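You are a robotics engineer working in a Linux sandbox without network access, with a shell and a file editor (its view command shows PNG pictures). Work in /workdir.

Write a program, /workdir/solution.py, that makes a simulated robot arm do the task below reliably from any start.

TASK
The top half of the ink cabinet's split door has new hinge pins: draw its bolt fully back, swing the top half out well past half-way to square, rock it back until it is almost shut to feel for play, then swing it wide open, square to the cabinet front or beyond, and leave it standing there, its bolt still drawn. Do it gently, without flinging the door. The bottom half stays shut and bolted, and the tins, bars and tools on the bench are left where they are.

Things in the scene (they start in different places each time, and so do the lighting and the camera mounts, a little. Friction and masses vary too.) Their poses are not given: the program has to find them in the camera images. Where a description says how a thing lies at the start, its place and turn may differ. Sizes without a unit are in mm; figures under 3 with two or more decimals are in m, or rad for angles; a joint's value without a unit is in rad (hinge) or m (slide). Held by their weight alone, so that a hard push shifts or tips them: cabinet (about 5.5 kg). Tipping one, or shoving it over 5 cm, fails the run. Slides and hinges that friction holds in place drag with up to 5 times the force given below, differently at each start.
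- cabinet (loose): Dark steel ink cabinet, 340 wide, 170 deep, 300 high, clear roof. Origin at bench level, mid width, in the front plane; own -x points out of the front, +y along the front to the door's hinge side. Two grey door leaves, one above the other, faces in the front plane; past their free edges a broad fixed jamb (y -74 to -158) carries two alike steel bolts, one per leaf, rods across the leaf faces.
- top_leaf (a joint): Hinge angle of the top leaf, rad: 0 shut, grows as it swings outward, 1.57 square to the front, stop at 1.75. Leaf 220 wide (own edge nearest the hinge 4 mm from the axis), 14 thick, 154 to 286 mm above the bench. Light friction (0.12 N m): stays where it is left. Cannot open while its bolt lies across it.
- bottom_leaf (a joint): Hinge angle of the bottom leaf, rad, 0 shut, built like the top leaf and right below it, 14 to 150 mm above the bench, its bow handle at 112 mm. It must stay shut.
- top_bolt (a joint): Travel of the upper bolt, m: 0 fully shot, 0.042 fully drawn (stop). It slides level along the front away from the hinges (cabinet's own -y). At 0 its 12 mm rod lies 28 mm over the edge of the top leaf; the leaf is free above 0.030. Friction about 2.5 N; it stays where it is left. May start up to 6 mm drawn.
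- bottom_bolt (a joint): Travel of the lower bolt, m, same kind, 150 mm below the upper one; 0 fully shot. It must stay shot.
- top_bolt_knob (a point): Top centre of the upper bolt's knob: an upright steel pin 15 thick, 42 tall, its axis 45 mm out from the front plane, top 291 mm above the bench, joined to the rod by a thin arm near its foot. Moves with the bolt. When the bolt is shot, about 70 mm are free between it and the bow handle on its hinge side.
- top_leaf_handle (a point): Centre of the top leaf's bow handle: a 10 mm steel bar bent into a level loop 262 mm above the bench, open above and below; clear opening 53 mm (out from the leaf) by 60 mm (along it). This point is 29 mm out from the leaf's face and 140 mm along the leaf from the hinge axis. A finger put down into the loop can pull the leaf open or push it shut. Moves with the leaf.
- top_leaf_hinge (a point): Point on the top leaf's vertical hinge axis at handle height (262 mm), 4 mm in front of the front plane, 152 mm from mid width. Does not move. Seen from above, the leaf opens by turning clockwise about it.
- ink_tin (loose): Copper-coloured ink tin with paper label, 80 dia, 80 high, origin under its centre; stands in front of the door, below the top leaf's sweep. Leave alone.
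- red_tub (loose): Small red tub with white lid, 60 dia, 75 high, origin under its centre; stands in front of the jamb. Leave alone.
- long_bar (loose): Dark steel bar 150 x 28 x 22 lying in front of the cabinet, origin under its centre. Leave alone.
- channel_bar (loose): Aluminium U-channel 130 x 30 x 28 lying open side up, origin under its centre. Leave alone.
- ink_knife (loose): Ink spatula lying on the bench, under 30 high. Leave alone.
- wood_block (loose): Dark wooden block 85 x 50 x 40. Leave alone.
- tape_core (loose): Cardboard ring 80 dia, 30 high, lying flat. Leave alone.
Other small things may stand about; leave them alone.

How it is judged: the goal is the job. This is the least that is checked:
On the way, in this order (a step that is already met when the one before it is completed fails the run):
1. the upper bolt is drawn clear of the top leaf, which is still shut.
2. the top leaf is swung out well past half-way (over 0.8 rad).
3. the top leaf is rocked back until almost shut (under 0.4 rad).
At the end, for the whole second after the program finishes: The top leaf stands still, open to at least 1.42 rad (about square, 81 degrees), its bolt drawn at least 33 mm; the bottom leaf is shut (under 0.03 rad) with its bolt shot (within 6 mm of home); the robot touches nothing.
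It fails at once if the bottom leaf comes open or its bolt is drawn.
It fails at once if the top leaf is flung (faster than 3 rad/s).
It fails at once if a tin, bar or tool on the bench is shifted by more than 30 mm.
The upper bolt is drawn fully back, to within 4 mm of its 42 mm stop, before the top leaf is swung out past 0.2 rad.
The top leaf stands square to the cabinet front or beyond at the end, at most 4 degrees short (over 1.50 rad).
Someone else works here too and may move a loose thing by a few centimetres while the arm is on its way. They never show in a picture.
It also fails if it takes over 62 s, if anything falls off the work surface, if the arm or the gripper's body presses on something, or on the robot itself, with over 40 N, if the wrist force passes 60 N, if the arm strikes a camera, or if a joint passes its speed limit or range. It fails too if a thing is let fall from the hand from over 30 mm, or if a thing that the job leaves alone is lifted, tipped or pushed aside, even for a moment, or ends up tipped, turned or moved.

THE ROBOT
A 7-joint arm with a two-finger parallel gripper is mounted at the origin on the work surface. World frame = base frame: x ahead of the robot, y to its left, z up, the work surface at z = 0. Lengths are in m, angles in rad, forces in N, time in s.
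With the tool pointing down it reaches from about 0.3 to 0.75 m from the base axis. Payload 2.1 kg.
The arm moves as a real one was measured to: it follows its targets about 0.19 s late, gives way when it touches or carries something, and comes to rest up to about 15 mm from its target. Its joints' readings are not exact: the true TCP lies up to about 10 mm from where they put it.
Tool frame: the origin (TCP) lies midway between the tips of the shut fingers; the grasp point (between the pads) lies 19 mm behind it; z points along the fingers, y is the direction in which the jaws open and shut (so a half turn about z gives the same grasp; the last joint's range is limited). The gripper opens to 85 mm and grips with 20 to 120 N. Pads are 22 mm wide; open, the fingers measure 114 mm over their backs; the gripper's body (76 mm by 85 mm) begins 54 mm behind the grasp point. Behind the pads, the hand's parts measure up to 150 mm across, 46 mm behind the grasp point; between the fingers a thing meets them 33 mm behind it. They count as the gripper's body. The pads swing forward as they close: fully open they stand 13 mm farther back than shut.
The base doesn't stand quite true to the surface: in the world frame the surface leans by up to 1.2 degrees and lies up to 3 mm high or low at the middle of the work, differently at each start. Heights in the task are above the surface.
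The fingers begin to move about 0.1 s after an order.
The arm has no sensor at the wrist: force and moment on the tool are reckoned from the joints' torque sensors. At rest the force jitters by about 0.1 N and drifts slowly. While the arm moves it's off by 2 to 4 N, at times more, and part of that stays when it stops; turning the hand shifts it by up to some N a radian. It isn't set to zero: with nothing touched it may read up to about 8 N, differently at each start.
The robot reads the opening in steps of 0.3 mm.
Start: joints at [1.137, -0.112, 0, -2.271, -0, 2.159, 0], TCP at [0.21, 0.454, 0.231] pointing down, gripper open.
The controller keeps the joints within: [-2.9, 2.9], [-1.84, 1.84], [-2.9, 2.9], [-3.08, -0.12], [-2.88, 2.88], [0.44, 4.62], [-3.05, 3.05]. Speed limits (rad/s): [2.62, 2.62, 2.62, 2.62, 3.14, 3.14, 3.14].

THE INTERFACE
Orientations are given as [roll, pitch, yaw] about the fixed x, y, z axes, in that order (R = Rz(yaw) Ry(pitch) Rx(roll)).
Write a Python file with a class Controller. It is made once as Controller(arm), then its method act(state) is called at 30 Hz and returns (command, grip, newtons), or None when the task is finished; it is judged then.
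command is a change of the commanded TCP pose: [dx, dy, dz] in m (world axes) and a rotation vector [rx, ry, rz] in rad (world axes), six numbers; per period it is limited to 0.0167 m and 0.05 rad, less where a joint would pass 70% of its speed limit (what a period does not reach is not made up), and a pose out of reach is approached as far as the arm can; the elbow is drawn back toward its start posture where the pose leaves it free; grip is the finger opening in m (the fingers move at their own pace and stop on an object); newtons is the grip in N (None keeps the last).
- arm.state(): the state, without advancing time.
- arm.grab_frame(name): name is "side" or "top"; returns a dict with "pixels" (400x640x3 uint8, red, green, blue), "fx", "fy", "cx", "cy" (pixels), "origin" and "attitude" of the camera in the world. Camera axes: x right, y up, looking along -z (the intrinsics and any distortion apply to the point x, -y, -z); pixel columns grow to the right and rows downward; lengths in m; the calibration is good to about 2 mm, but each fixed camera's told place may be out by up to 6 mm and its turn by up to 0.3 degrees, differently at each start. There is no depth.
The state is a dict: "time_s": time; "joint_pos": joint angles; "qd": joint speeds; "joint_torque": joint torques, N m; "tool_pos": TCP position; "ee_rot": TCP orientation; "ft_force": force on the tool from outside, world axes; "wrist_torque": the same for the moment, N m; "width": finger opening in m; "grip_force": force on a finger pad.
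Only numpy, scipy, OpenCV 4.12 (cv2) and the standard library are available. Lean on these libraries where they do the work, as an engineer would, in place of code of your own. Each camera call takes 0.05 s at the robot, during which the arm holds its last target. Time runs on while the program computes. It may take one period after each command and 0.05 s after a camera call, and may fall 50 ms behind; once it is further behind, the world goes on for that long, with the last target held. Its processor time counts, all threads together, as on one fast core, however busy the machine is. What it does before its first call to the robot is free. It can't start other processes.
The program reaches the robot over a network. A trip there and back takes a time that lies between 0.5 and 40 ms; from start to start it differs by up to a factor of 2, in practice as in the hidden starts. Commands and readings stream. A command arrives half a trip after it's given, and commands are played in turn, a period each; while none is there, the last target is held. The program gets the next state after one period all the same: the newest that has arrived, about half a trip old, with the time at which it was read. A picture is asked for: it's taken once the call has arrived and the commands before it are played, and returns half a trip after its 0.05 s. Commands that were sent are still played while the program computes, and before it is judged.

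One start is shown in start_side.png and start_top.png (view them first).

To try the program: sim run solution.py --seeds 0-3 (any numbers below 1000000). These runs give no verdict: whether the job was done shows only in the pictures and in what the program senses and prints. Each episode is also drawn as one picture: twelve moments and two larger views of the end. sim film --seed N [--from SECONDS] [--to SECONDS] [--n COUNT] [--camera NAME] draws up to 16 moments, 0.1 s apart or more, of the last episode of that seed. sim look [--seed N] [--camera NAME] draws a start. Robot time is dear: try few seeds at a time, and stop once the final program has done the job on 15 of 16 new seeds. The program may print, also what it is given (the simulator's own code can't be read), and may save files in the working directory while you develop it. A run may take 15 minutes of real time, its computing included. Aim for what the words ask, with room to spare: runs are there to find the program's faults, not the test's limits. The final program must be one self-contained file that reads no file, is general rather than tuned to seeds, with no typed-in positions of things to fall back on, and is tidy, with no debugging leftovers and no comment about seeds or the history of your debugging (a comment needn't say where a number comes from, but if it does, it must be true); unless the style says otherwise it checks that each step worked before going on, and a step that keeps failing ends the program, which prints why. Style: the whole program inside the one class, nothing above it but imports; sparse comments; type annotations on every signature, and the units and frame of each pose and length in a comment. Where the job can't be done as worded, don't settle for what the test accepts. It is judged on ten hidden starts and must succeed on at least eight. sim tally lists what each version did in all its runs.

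View /workdir/start_side.png

View /workdir/start_top.png

```bash
cd /workdir; ls -la; sim --help; sim run --help; sim look --help; sim film --help; nproc; python3 -V
```

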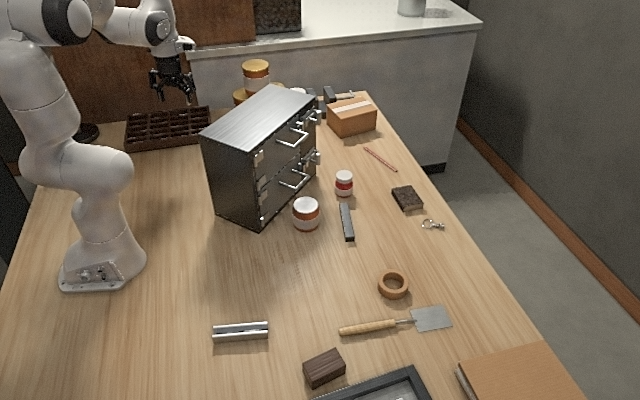

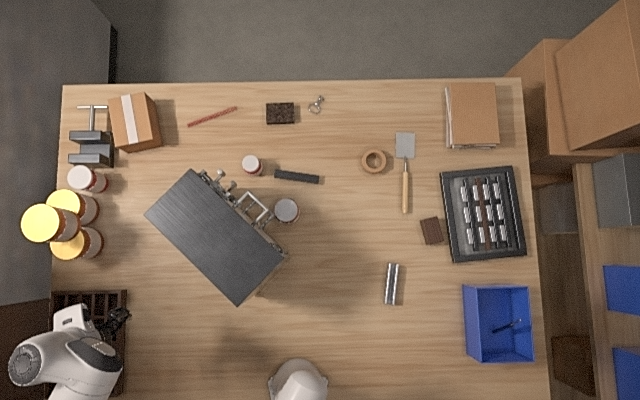

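```text
total 776
drwxr-xr-x  3 agent agent   4096 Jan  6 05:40 .
drwxr-xr-x 23 root  root    4096 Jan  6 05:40 ..
drwxr-xr-x  2 agent agent   4096 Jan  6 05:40 pics
-rw-r--r--  1 agent agent 384482 Jan  1  1970 start_side.png
-rw-r--r--  1 agent agent 397251 Jan  1  1970 start_top.png
usage: sim [-h] {run,look,film,tally} ...

positional arguments:
  {run,look,film,tally}

options:
  -h, --help            show this help message and exit
usage: sim run [-h] [--seeds SEEDS] [--film] program

positional arguments:
  program

options:
  -h, --help     show this help message and exit
  --seeds SEEDS
  --film
usage: sim look [-h] [--seed SEED] [--camera CAMERA]

options:
  -h, --help       show this help message and exit
  --seed SEED
  --camera CAMERA
usage: sim film [-h] [--seed SEED] [--from START] [--to STOP] [--n N]
                [--camera CAMERA]

options:
  -h, --help       show this help message and exit
  --seed SEED
  --from START
  --to STOP
  --n N
  --camera CAMERA
4
Python 3.13.15
```

```bash
cd /workdir; for s in 0 1 2 3 4 5; do sim look --seed $s; done; ls -la pics; sim tally; python3 -c "import matplotlib; print('mpl')"; pip list 2>/dev/null
```

```text
picture: /workdir/pics/look_1.png
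picture: /workdir/pics/look_2.png
picture: /workdir/pics/look_3.png
picture: /workdir/pics/look_4.png
picture: /workdir/pics/look_5.png
picture: /workdir/pics/look_6.png
total 2268
drwxr-xr-x 2 agent agent   4096 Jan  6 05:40 .
drwxr-xr-x 3 agent agent   4096 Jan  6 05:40 ..
-rw-r--r-- 1 agent agent 374459 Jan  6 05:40 look_1.png
-rw-r--r-- 1 agent agent 395898 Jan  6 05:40 look_2.png
-rw-r--r-- 1 agent agent 385296 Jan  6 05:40 look_3.png
-rw-r--r-- 1 agent agent 378552 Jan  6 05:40 look_4.png
-rw-r--r-- 1 agent agent 374621 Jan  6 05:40 look_5.png
-rw-r--r-- 1 agent agent 392634 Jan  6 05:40 look_6.png
no runs yet
Traceback (most recent call last):
  File "<string>", line 1, in <module>
    import matplotlib; print('mpl')
    ^^^^^^^^^^^^^^^^^
ModuleNotFoundError: No module named 'matplotlib'
```

```bash
cd /workdir; mkdir -p dev; cat > dev/cap.py <<'E'
import numpy as np, pickle, time, os
class Controller:
    def __init__(s, arm):
        s.arm=arm
    def act(s, st):
        d={n:s.arm.grab_frame(n) for n in ('side','top')}
        d['st']=st
        k=len([f for f in os.listdir('/workdir/dev') if f.startswith('cap_')])
        pickle.dump(d,open('/workdir/dev/cap_%02d_%d.pkl'%(k,os.getpid()),'wb'))
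        print(k,st, {n:{a:b for a,b in d[n].items() if a!='pixels'} for n in ('side','top')})
        return None
E
sim run dev/cap.py --seeds 0-1; ls dev pics
```

View /workdir/pics/look_1.png

```text
seed 0: ran (1.45 s)
  peaks (forces smoothed over 0.04 s; joint_speed as a share of its limit): {'wrist_N': 0.04, 'joint_speed': 0.0}
  printed:
    0 {'time_s': 0.0, 'joint_pos': array([ 1.13699009e+00, -1.11325967e-01,  1.87765326e-05, -2.27448521e+00,
           -1.45289187e-07,  2.15896584e+00,  1.85199367e-05]), 'qd': array([-1.41619583e-03, -6.35583399e-04, -1.17262266e-03, -7.26583958e-05,
            6.42255090e-04,  1.86411572e-03,  9.35317341e-04]), 'joint_torque': array([  0.31201787, -29.09055708,   0.23428575,  23.79703515,
             0.85147229,   2.08117568,  -0.05943908]), 'tool_pos': array([0.20945925, 0.45218694, 0.22949069]), 'ee_rot': array([3.14159037, 0.00419341, 1.1369903 ]), 'ft_force': array([ 1.81308166,  2.26187001, -3.71062412]), 'wrist_torque': array([ 0.26950598, -0.46056447, -0.15038469]), 'grip_force': 0.0, 'width': 0.085408} {'side': {'fx': 436.69541512024625, 'fy': 436.69541512024625, 'cx': 319.8034381356229, 'cy': 195.72625898184262, 'origin': array([ 0.33392171, -0.91063293,  0.91555804]), 'attitude': array([ 0.871667  , -0.00260328, -0.26628135])}, 'top': {'fx': 393.9081678293869, 'fy': 393.9081678293869, 'cx': 314.5488152992198, 'cy': 203.97138547732163, 'origin': array([ 0.40037237, -0.08097051,  1.31346158]), 'attitude': array([ 0.1435499 ,  0.00920851, -1.57812134])}}
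seed 1: ran (1.43 s)
  peaks (forces smoothed over 0.04 s; joint_speed as a share of its limit): {'wrist_N': 0.05, 'joint_speed': 0.0}
  printed:
    1 {'time_s': 0.0, 'joint_pos': array([ 1.13700213e+00, -1.11269126e-01,  2.14202268e-06, -2.27445764e+00,
            3.43336753e-06,  2.15900724e+00, -4.91011119e-06]), 'qd': array([-0.00122244, -0.00018637,  0.00166004,  0.0009263 ,  0.0007381 ,
            0.0010707 ,  0.00048875]), 'joint_torque': array([  0.36038121, -27.42617654,   0.30509189,  24.77764521,
             0.6661086 ,   3.08808929,  -0.08196752]), 'tool_pos': array([0.20946787, 0.45220224, 0.22947841]), 'ee_rot': array([-3.14159002,  0.00418127,  1.13700726]), 'ft_force': array([-1.01929757e-03, -3.02819837e+00, -9.80359120e-01]), 'wrist_torque': array([-0.14119769,  0.0476723 , -0.16734925]), 'grip_force': 0.0, 'width': 0.085408} {'side': {'fx': 436.69541512024625, 'fy': 436.69541512024625, 'cx': 319.8034381356229, 'cy': 195.72625898184262, 'origin': array([ 0.34872526, -0.88503098,  0.94099047]), 'attitude': array([ 0.84266921,  0.03703398, -0.28943242])}, 'top': {'fx': 393.9081678293869, 'fy': 393.9081678293869, 'cx': 314.5488152992198, 'cy': 203.97138547732163, 'origin': array([ 0.40450109, -0.05431408,  1.33452531]), 'attitude': array([ 0.13627522,  0.00233533, -1.5908122 ])}}
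2 run
dev:
cap.py
cap_00_1183.pkl
cap_01_1182.pkl

pics:
look_1.png
look_2.png
look_3.png
look_4.png
look_5.png
look_6.png
```

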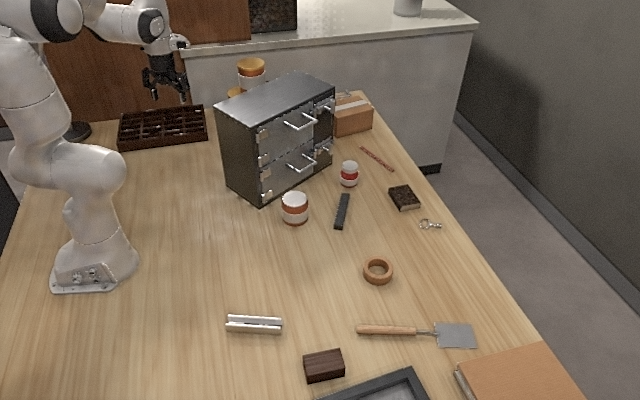

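```bash
cd /workdir; cat > dev/cap.py <<'E'
import numpy as np, pickle, time, os
class Controller:
    def __init__(s, arm):
        s.arm=arm
    def act(s, st):
        d={n:s.arm.grab_frame(n) for n in ('side','top')}
        d['st']=st
        k=int(abs(d['top']['origin'][0])*1e6)
        pickle.dump(d,open('/workdir/dev/cap_%d.pkl'%k,'wb'))
        print(k)
        return None
E
sim run dev/cap.py --seeds 2-11 | grep -v -e peaks -e printed | paste - - | tee dev/ids.txt
cd dev; mv cap_00* s0.pkl; mv cap_01* s1.pkl; awk '{gsub(":","",$2); system("mv cap_"$NF".pkl s"$2".pkl")}' ids.txt; ls
cat > mont.py <<'E'
import pickle,cv2,numpy as np
for n,(x0,x1,y0,y1) in (('side',(170,410,50,260)),('top',(110,350,120,330))):
    ims=[cv2.resize(pickle.load(open(f's{i}.pkl','rb'))[n]['pixels'][y0:y1,x0:x1,::-1],None,fx=2,fy=2,interpolation=cv2.INTER_CUBIC) for i in range(12)]
    cv2.imwrite(f'm_{n}.png',np.vstack([np.hstack(ims[i:i+4]) for i in (0,4,8)]))
E
python3 mont.py
```

View /workdir/dev/m_side.png

View /workdir/dev/m_top.png

```text
seed 2: ran (1.45 s)	    389138
seed 3: ran (1.43 s)	    380361
seed 4: ran (1.46 s)	    399194
seed 5: ran (1.46 s)	    392854
seed 6: ran (1.44 s)	    438456
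seed 7: ran (1.45 s)	    366881
seed 8: ran (1.44 s)	    423610
seed 9: ran (1.43 s)	    410761
seed 10: ran (1.44 s)	    437494
seed 11: ran (1.44 s)	    378957
10 run	
cap.py
ids.txt
s0.pkl
s1.pkl
s10.pkl
s11.pkl
s2.pkl
s3.pkl
s4.pkl
s5.pkl
s6.pkl
s7.pkl
s8.pkl
s9.pkl
mv: cannot stat 'cap_run.pkl': No such file or directory
```

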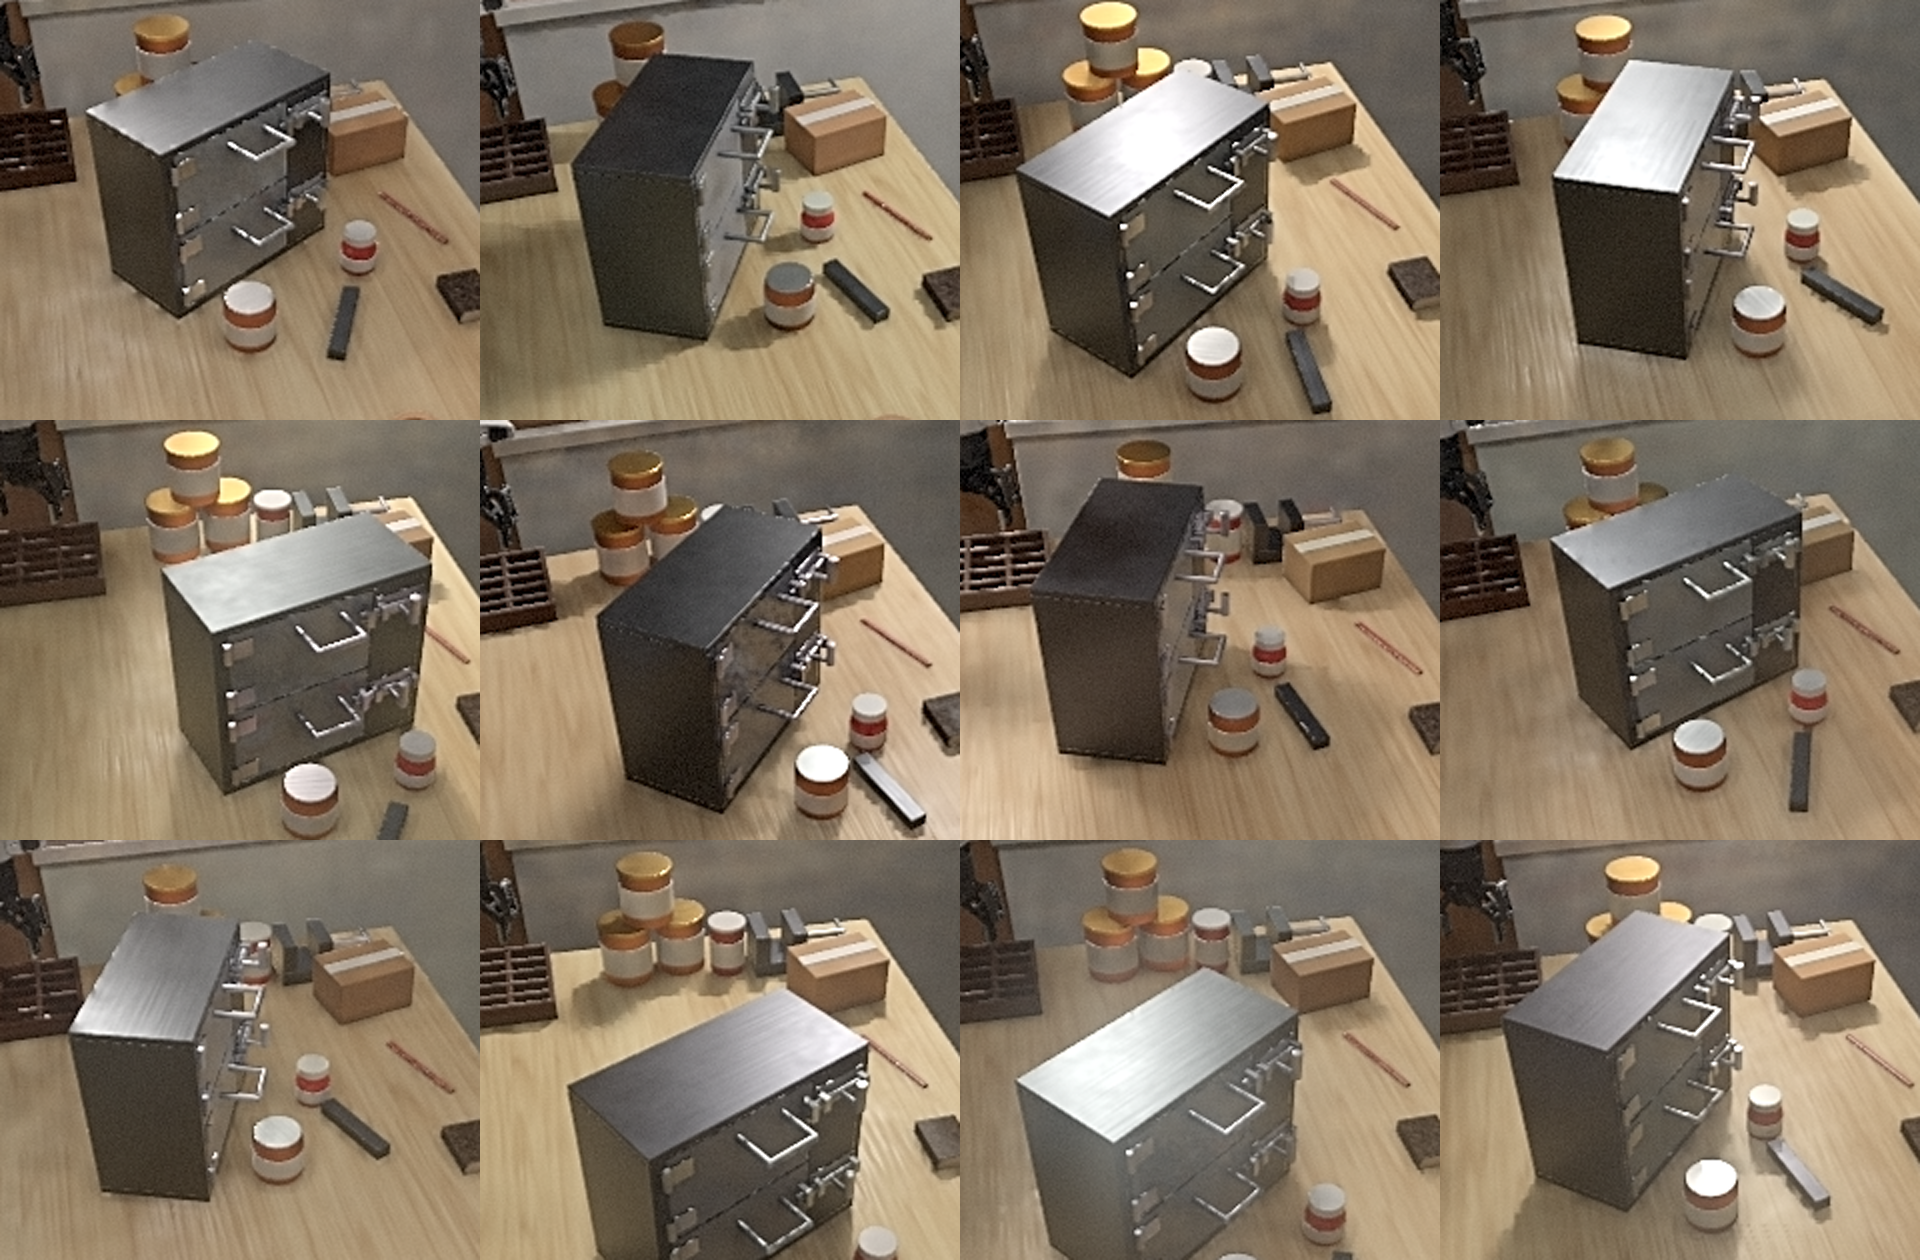

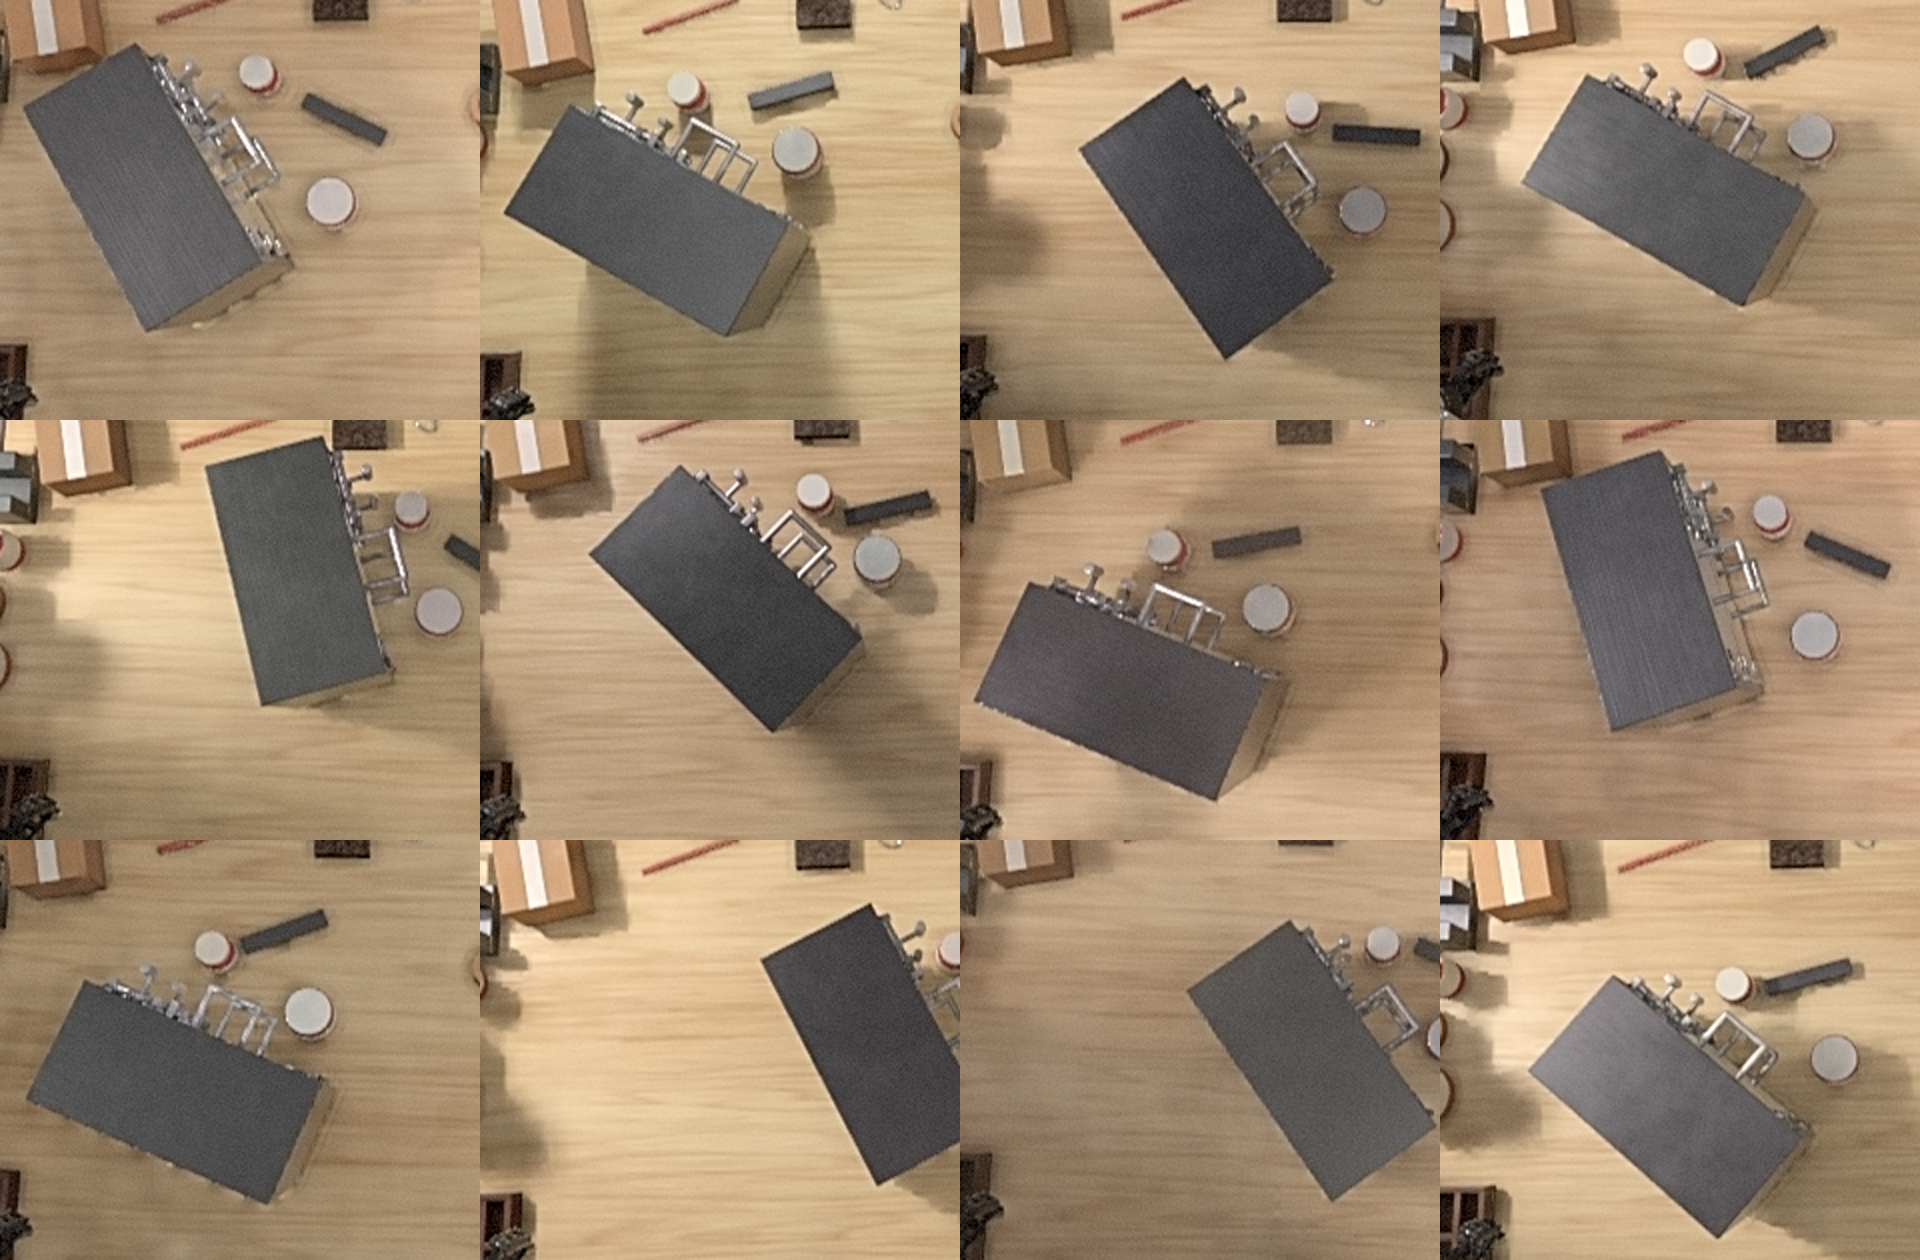

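```bash
cd /workdir/dev; cat > per.py <<'E'
import pickle,cv2,numpy as np,time
from scipy.spatial.transform import Rotation as Rot
from scipy.optimize import least_squares
from scipy import ndimage
def proj(f,P):
    R=Rot.from_euler('xyz',f['attitude']).as_matrix()
    c=(np.asarray(P)-f['origin'])@R
    return np.stack([f['cx']+f['fx']*c[...,0]/-c[...,2], f['cy']+f['fy']*c[...,1]/c[...,2]],-1)
def back(f,uv,z):
    R=Rot.from_euler('xyz',f['attitude']).as_matrix()
    d=np.stack([(uv[...,0]-f['cx'])/f['fx'],-(uv[...,1]-f['cy'])/f['fy'],-np.ones(uv.shape[:-1])],-1)@R.T
    return f['origin']+d*((z-f['origin'][2])/d[...,2:])
def samp(f,P,img=None):
    uv=proj(f,P).astype(np.float32)
    return cv2.remap(f['pixels'] if img is None else img,uv[...,0],uv[...,1],cv2.INTER_CUBIC)
def W(pose,P):
    c,s=np.cos(pose[2]),np.sin(pose[2])
    return np.asarray(P)@np.array([[c,s,0],[-s,c,0],[0,0,1]])+[pose[0],pose[1],0]
def coarse(f):
    im=cv2.GaussianBlur(f['pixels'],(0,0),1).astype(np.float32)
    m=((im[...,0]-im[...,2])/(im.sum(2)+1)<0.06).astype(np.uint8)
    m=cv2.morphologyEx(m,cv2.MORPH_OPEN,cv2.getStructuringElement(cv2.MORPH_ELLIPSE,(21,21)))
    best=None
    for c in cv2.findContours(m,cv2.RETR_EXTERNAL,cv2.CHAIN_APPROX_NONE)[0]:
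        p=back(f,c[:,0].astype(float),0.3)[:,:2].astype(np.float32)
        (x,y),(a,b),t=cv2.minAreaRect(p); t=np.radians(t)
        if a>b: a,b,t=b,a,t+np.pi/2
        e=abs(a-.17)+abs(b-.34)
        if best is None or e<best[0]: best=(e,x,y,t,a,b)
    return best
if __name__=='__main__':
  for i in range(12):
    d=pickle.load(open(f's{i}.pkl','rb')); print(i,np.round(coarse(d['top']),3))
E
python3 per.py
```

```text
0 [0.038 0.539 0.262 2.097 0.205 0.338]
1 [0.014 0.495 0.261 2.608 0.18  0.336]
2 [0.014 0.488 0.141 2.228 0.18  0.335]
3 [0.01  0.498 0.198 2.672 0.176 0.336]
4 [0.025 0.578 0.095 1.837 0.181 0.326]
5 [0.012 0.537 0.142 2.373 0.176 0.334]
6 [0.021 0.428 0.246 2.76  0.181 0.33 ]
7 [0.034 0.538 0.214 1.91  0.202 0.338]
8 [0.02  0.442 0.223 2.756 0.185 0.334]
9 [ 0.016  0.515 -0.043  2.021  0.168  0.326]
10 [ 0.017  0.468 -0.004  2.202  0.177  0.331]
11 [0.019 0.423 0.191 2.44  0.183 0.334]
```

```bash
cd /workdir/dev; cat >> per.py <<'E'
def refine(f,pose,z=0.3):
    img=f['pixels'].astype(np.float32)
    pose=np.array(pose,float)
    ys=np.linspace(-.16,.16,33); xs=np.linspace(.01,.16,16)
    pts=np.array([[0,y,z] for y in ys]+[[.17,y,z] for y in ys]+[[x,.17,z] for x in xs]+[[x,-.17,z] for x in xs])
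    nor=np.array([[-1,0,0]]*33+[[1,0,0]]*33+[[0,1,0]]*16+[[0,-1,0]]*16,float)
    for rng in (0.025,0.012,0.008):
        s=np.arange(-rng-0.006,rng,0.0005)
        prof=samp(f,W(pose,pts[:,None]+s[None,:,None]*nor[:,None]),img)
        prof=ndimage.gaussian_filter1d(prof,2,axis=1)
        ref=np.median(prof[:,:6],axis=1)
        d=np.linalg.norm(prof-ref[:,None],axis=2)
        g=np.linalg.norm(np.gradient(prof,axis=1),axis=2)
        first=np.argmax(d>25,axis=1)
        k=np.array([a+np.argmax(gg[a:a+8]) for a,gg in zip(np.maximum(first-2,0),g)])
        ok=d.max(1)>25
        E=W(pose,pts+s[k][:,None]*nor)
        def res(p): 
            q=W(p,pts); n=W([0,0,p[2]],nor)
            return (((E-q)*n).sum(1))[ok]
        r=least_squares(res,pose,loss='soft_l1',f_scale=0.001); pose=r.x
    rr=np.full(len(pts),np.nan); rr[ok]=r.fun
    return pose,[np.nanmedian(rr[a:b]) for a,b in ((0,33),(33,66),(66,82),(82,98))],np.nanmedian(abs(rr))
E
cat > rect.py <<'E'
from per import *
A=[];B=[];C=[];poses={}
for i in range(12):
    d=pickle.load(open(f's{i}.pkl','rb')); f=d['top']
    e,x,y,t,a,b=coarse(f)
    pose=[x-.085*np.cos(t),y-.085*np.sin(t),t]
    pose,r,m=refine(f,pose); poses[i]=pose
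    print(i,pose.round(4),np.round(np.array(r)*1e3,1),round(m*1e3,2))
    X,Y=np.meshgrid(np.arange(-.1,.04,.0005),np.arange(-.2,.2,.0005),indexing='ij')
    def draw(im,pts):
        for p in pts: cv2.circle(im,(int(p[0]),int(p[1])),2,(0,255,0),-1)
        return im
    A.append(samp(f,W(pose,np.stack([X,Y,X*0+.291],-1))))
    B.append(samp(f,W(pose,np.stack([X,Y,X*0+.262],-1))))
    Z,Y=np.meshgrid(np.arange(.32,.18,-.0005),np.arange(-.2,.2,.0005),indexing='ij')
    C.append(samp(d['side'],W(pose,np.stack([Z*0-.045,Y,Z],-1))))
pickle.dump(poses,open('poses.pkl','wb'))
for n,L in (('A',A),('B',B),('C',C)):
    L=[l.copy() for l in L]
    mean=np.mean(L,0).astype(np.uint8)
    for l in L+[mean]:
        for k in range(0,800,40): cv2.line(l,(k,270),(k,280 ),(0,255,0) if k%200 else (255,0,0))
        for k in range(0,280,40): cv2.line(l,(0,k),(10,k),(0,255,0))
    cv2.imwrite(f'r{n}.png',np.vstack([np.hstack(L[i:i+2]) for i in range(0,10,2)]+[np.hstack([L[10],mean])])[...,::-1])
E
python3 rect.py
```

View /workdir/dev/rA.png

View /workdir/dev/rC.png

```text
0 [0.5748 0.2052 2.1133] [0.5 0.5 2.2 0.5] 0.79
1 [0.5618 0.2245 2.6252] [-1.6 -0.3 -3.2 -1.3] 1.73
2 [0.5345 0.0799 2.2239] [-1.3 -0.7 -0.9 -1.8] 1.32
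3 [0.5681 0.1603 2.6633] [-1.1 -0.8 -0.2  0. ] 0.9
4 [0.5985 0.0227 1.843 ] [-1.5 -1.  -2.5 -3. ] 2.45
5 [0.5915 0.087  2.3702] [-2.3 -1.6 -0.6 -0.4] 1.5
6 [0.4998 0.2176 2.7687] [-0.3 -0.7 -0.2 -0.1] 0.84
7 [0.5633 0.1488 1.9323] [-0.4 -0.5  0.9  1. ] 1.34
8 [0.5124 0.1958 2.7592] [-1.  -0.5 -0.4 -0.6] 0.91
9 [ 0.551  -0.1154  2.0277] [-2.  -1.8 -2.7 -3.5] 2.32
10 [ 0.5154 -0.0661  2.2077] [ 0.2  0.3 -0.5 -0.5] 0.6
11 [0.4799 0.1415 2.4477] [-2.2 -1.4 -2.1 -1.2] 1.56
```

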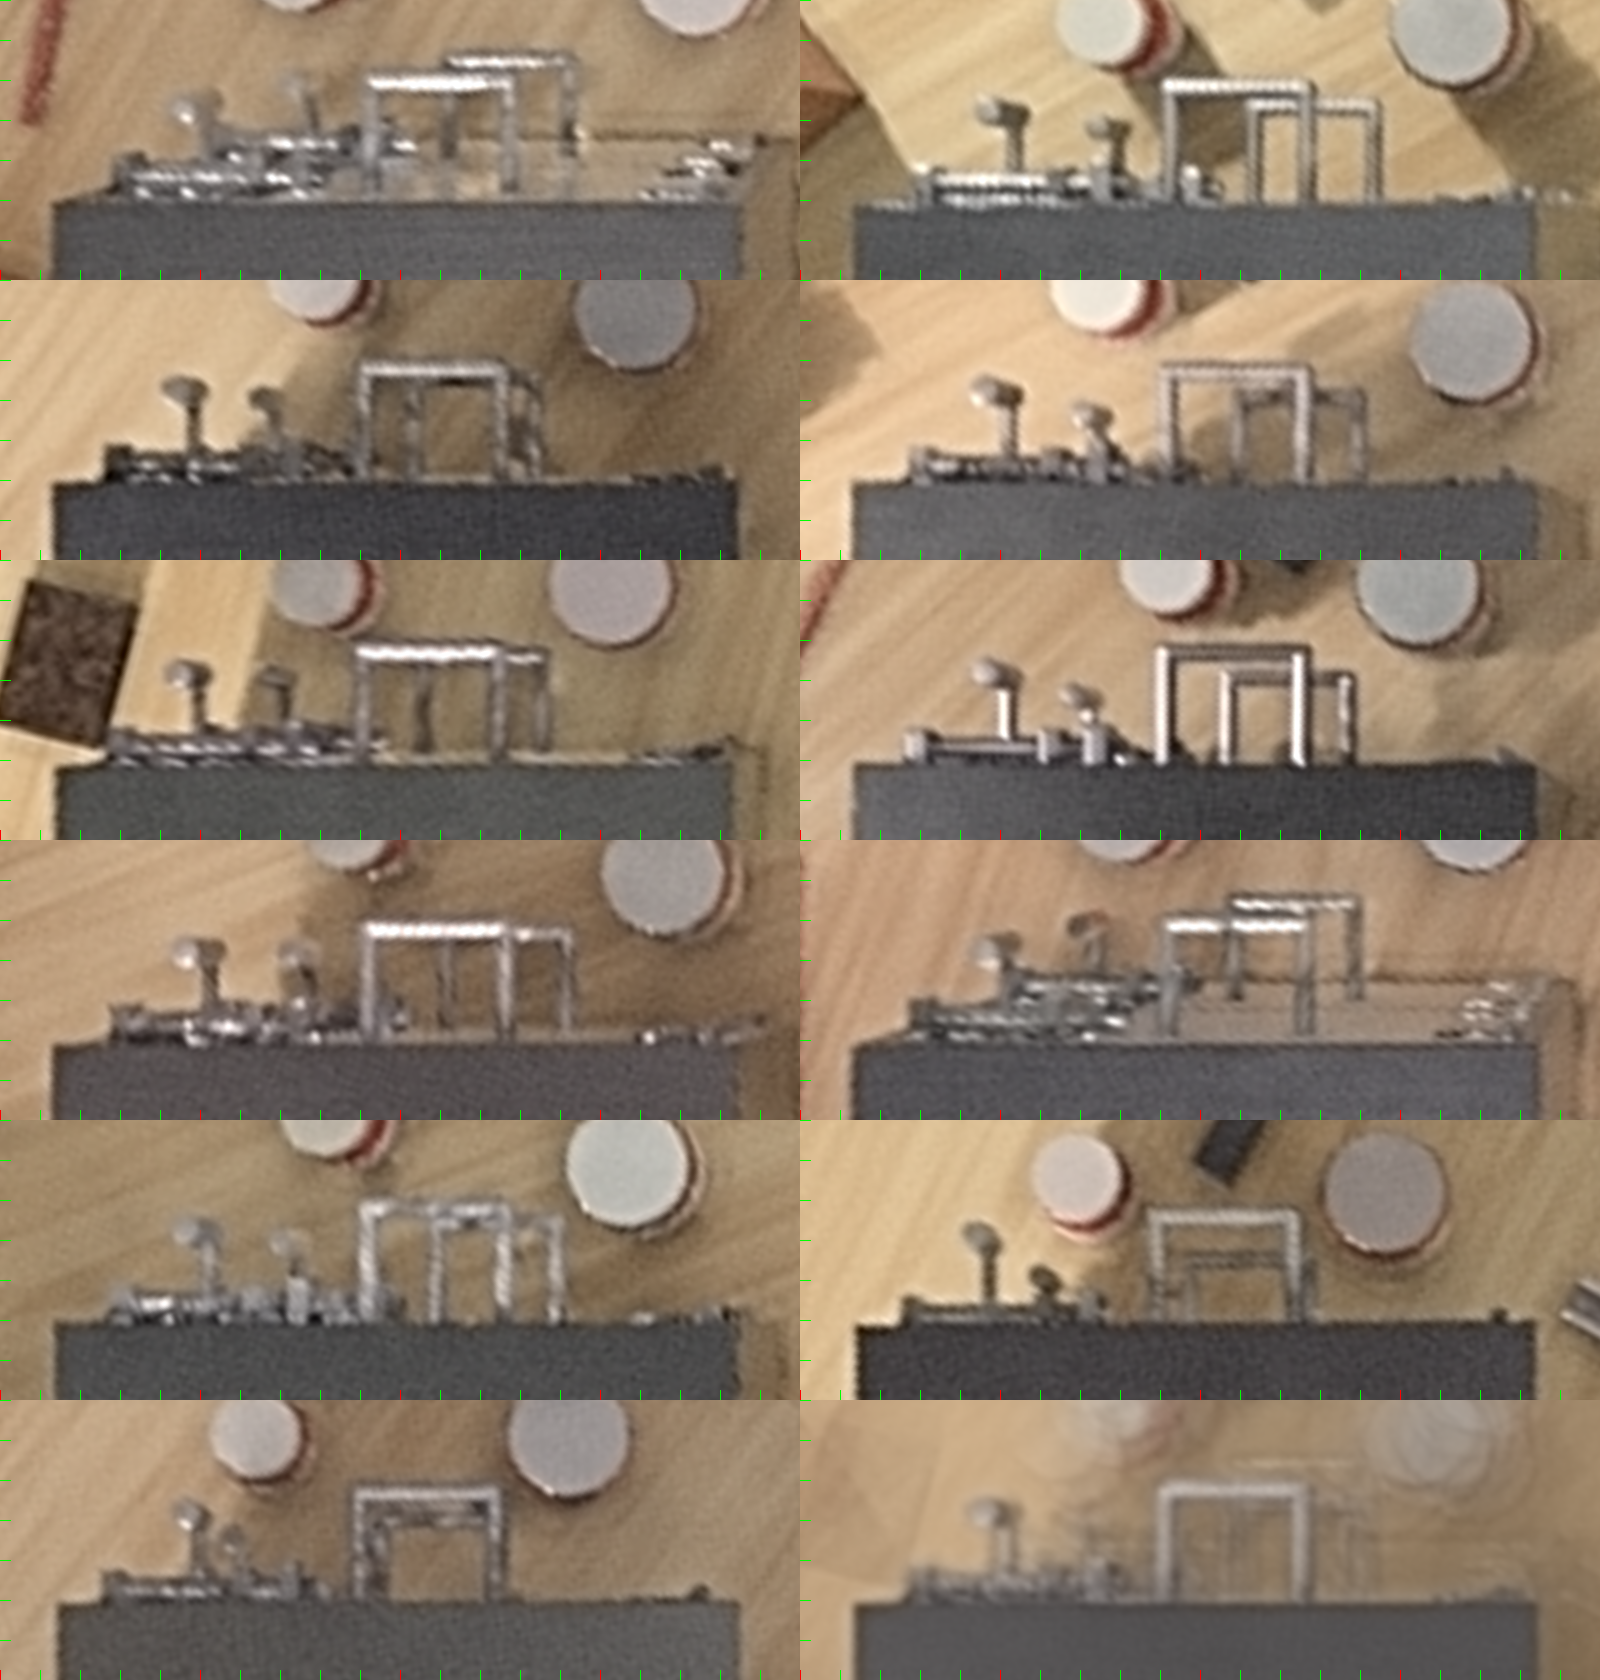

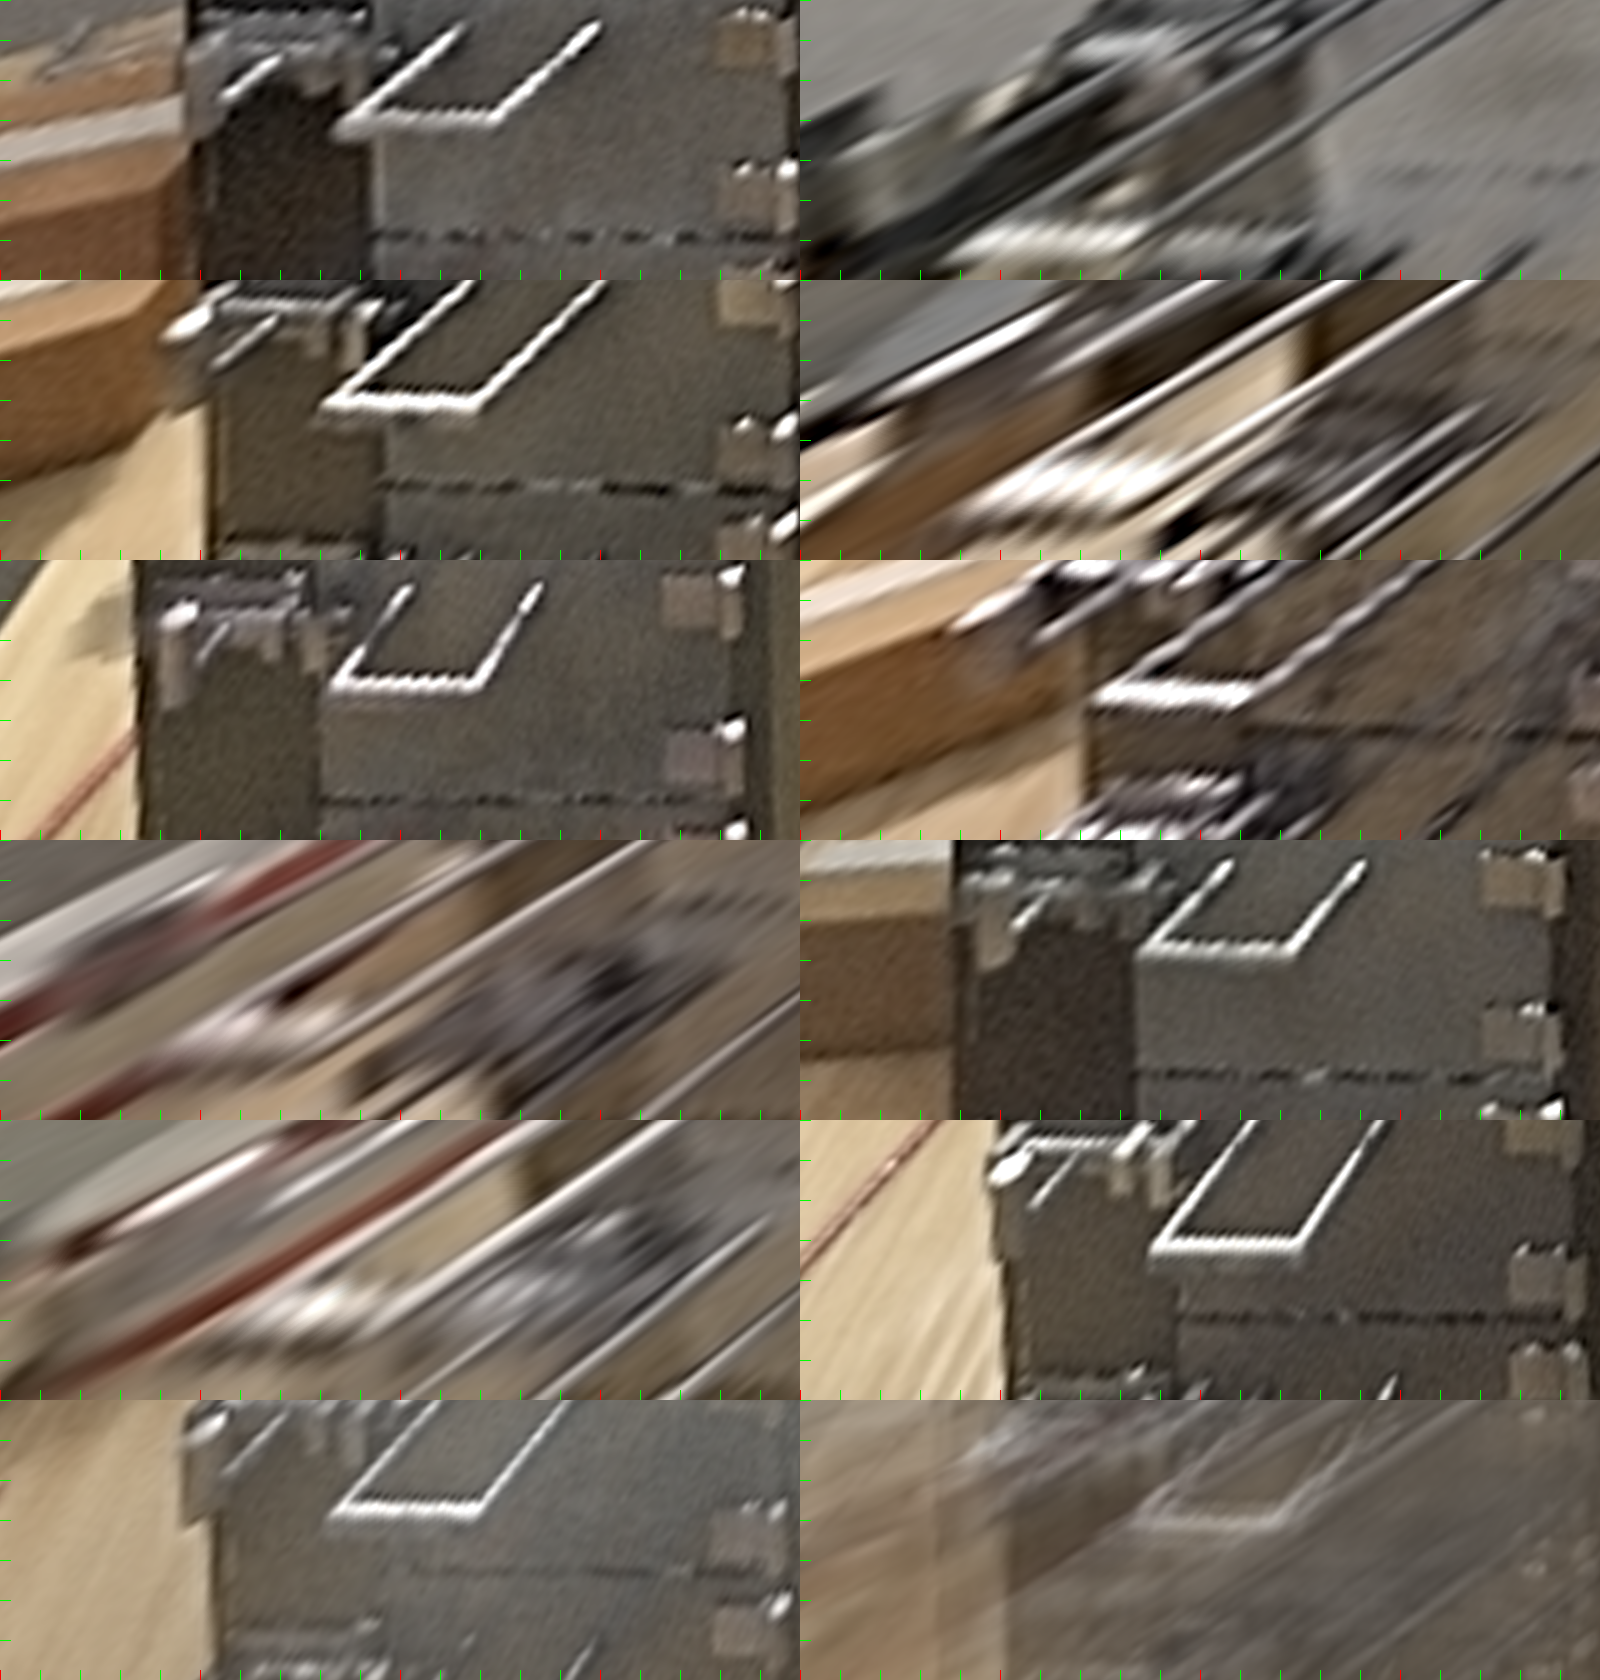

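```bash
cd /workdir/dev; cat > kin.py <<'E'
from per import *
DH=[(0,.333,0),(0,0,-np.pi/2),(0,.316,np.pi/2),(.0825,0,np.pi/2),(-.0825,.384,-np.pi/2),(0,0,np.pi/2),(.088,0,np.pi/2)]
def fk(q,L=0):
    T=np.eye(4)
    for (a,d,al),t in zip(DH,q):
        ca,sa,c,s=np.cos(al),np.sin(al),np.cos(t),np.sin(t)
        T=T@np.array([[c,-s,0,a],[s*ca,c*ca,-sa,-d*sa],[s*sa,c*sa,ca,d*ca],[0,0,0,1]])
    return T[:3,3]+T[:3,2]*L,T[:3,:3]
if __name__=='__main__':
    st=pickle.load(open('s0.pkl','rb'))['st']; p,R=fk(st['joint_pos']); print(R.T@(st['tool_pos']-p),Rot.from_matrix(R).as_euler('xyz'))
    L=(R.T@(st['tool_pos']-p))[2]
    for i,pose in pickle.load(open('poses.pkl','rb')).items():
        out=[]
        for z,tilt in((.272,0),(.32,0),(.272,.25),(.32,.25)):
            P=W(pose,[-.045,-.135,z]); Rt=(Rot.from_euler('z',pose[2])*Rot.from_euler('x',np.pi-tilt)).as_matrix()
            def res(q):
                p,R=fk(np.r_[q[:2],0,q[2:]],L); return np.r_[p-P,.2*Rot.from_matrix(R@Rt.T).as_rotvec()]
            r=least_squares(res,[.2,.4,-1.5,0,2,-2]); out.append((round(r.x[2],2),round(np.linalg.norm(r.fun),3),round(r.x[5],2)))
        print(i,round(np.hypot(*P[:2]),3),np.array(out).tolist(), (Rot.from_euler('z',-pose[2]).as_matrix()@Rt)[:,2].round(2))
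E
python3 kin.py
```

```text
[-3.36787120e-17 -7.15822602e-16  2.80400000e-01] [3.14159037 0.00419341 1.1369903 ]
0 0.752 [[-0.94, 0.0, -1.79], [-0.67, 0.0, -1.79], [-1.49, 0.0, -1.84], [-1.39, 0.0, -1.84]] [ 0.   -0.25 -0.97]
1 0.74 [[-1.06, 0.0, -2.18], [-0.87, 0.0, -2.18], [-1.48, 0.0, -2.3], [-1.39, 0.0, -2.28]] [ 0.   -0.25 -0.97]
2 0.681 [[-1.47, 0.0, -2.04], [-1.35, 0.0, -2.04], [-1.8, 0.0, -2.16], [-1.71, 0.0, -2.14]] [-0.   -0.25 -0.97]
3 0.719 [[-1.23, 0.0, -2.29], [-1.09, 0.0, -2.29], [-1.57, 0.0, -2.44], [-1.47, 0.0, -2.42]] [-0.   -0.25 -0.97]
4 0.741 [[-1.06, 0.0, -1.82], [-0.86, 0.0, -1.82], [-1.55, 0.0, -1.88], [-1.45, 0.0, -1.87]] [-0.   -0.25 -0.97]
5 0.734 [[-1.12, 0.0, -2.16], [-0.95, 0.0, -2.16], [-1.52, 0.0, -2.28], [-1.43, 0.0, -2.27]] [ 0.   -0.25 -0.97]
6 0.675 [[-1.5, 0.0, -2.26], [-1.39, 0.0, -2.26], [-1.78, 0.0, -2.42], [-1.69, 0.0, -2.4]] [ 0.   -0.25 -0.97]
7 0.722 [[-1.21, 0.0, -1.72], [-1.06, 0.0, -1.72], [-1.65, 0.0, -1.75], [-1.56, 0.0, -1.75]] [ 0.   -0.25 -0.97]
8 0.677 [[-1.49, 0.0, -2.29], [-1.38, 0.0, -2.29], [-1.76, 0.0, -2.46], [-1.68, 0.0, -2.43]] [-0.   -0.25 -0.97]
9 0.699 [[-1.36, 0.0, -2.17], [-1.24, 0.0, -2.17], [-1.69, 0.0, -2.3], [-1.61, 0.0, -2.28]] [ 0.   -0.25 -0.97]
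10 0.651 [[-1.62, 0.0, -2.24], [-1.52, 0.0, -2.24], [-1.88, 0.0, -2.41], [-1.8, 0.0, -2.38]] [-0.   -0.25 -0.97]
11 0.639 [[-1.68, 0.0, -2.1], [-1.58, 0.0, -2.1], [-1.96, 0.0, -2.25], [-1.88, 0.0, -2.23]] [-0.   -0.25 -0.97]
```

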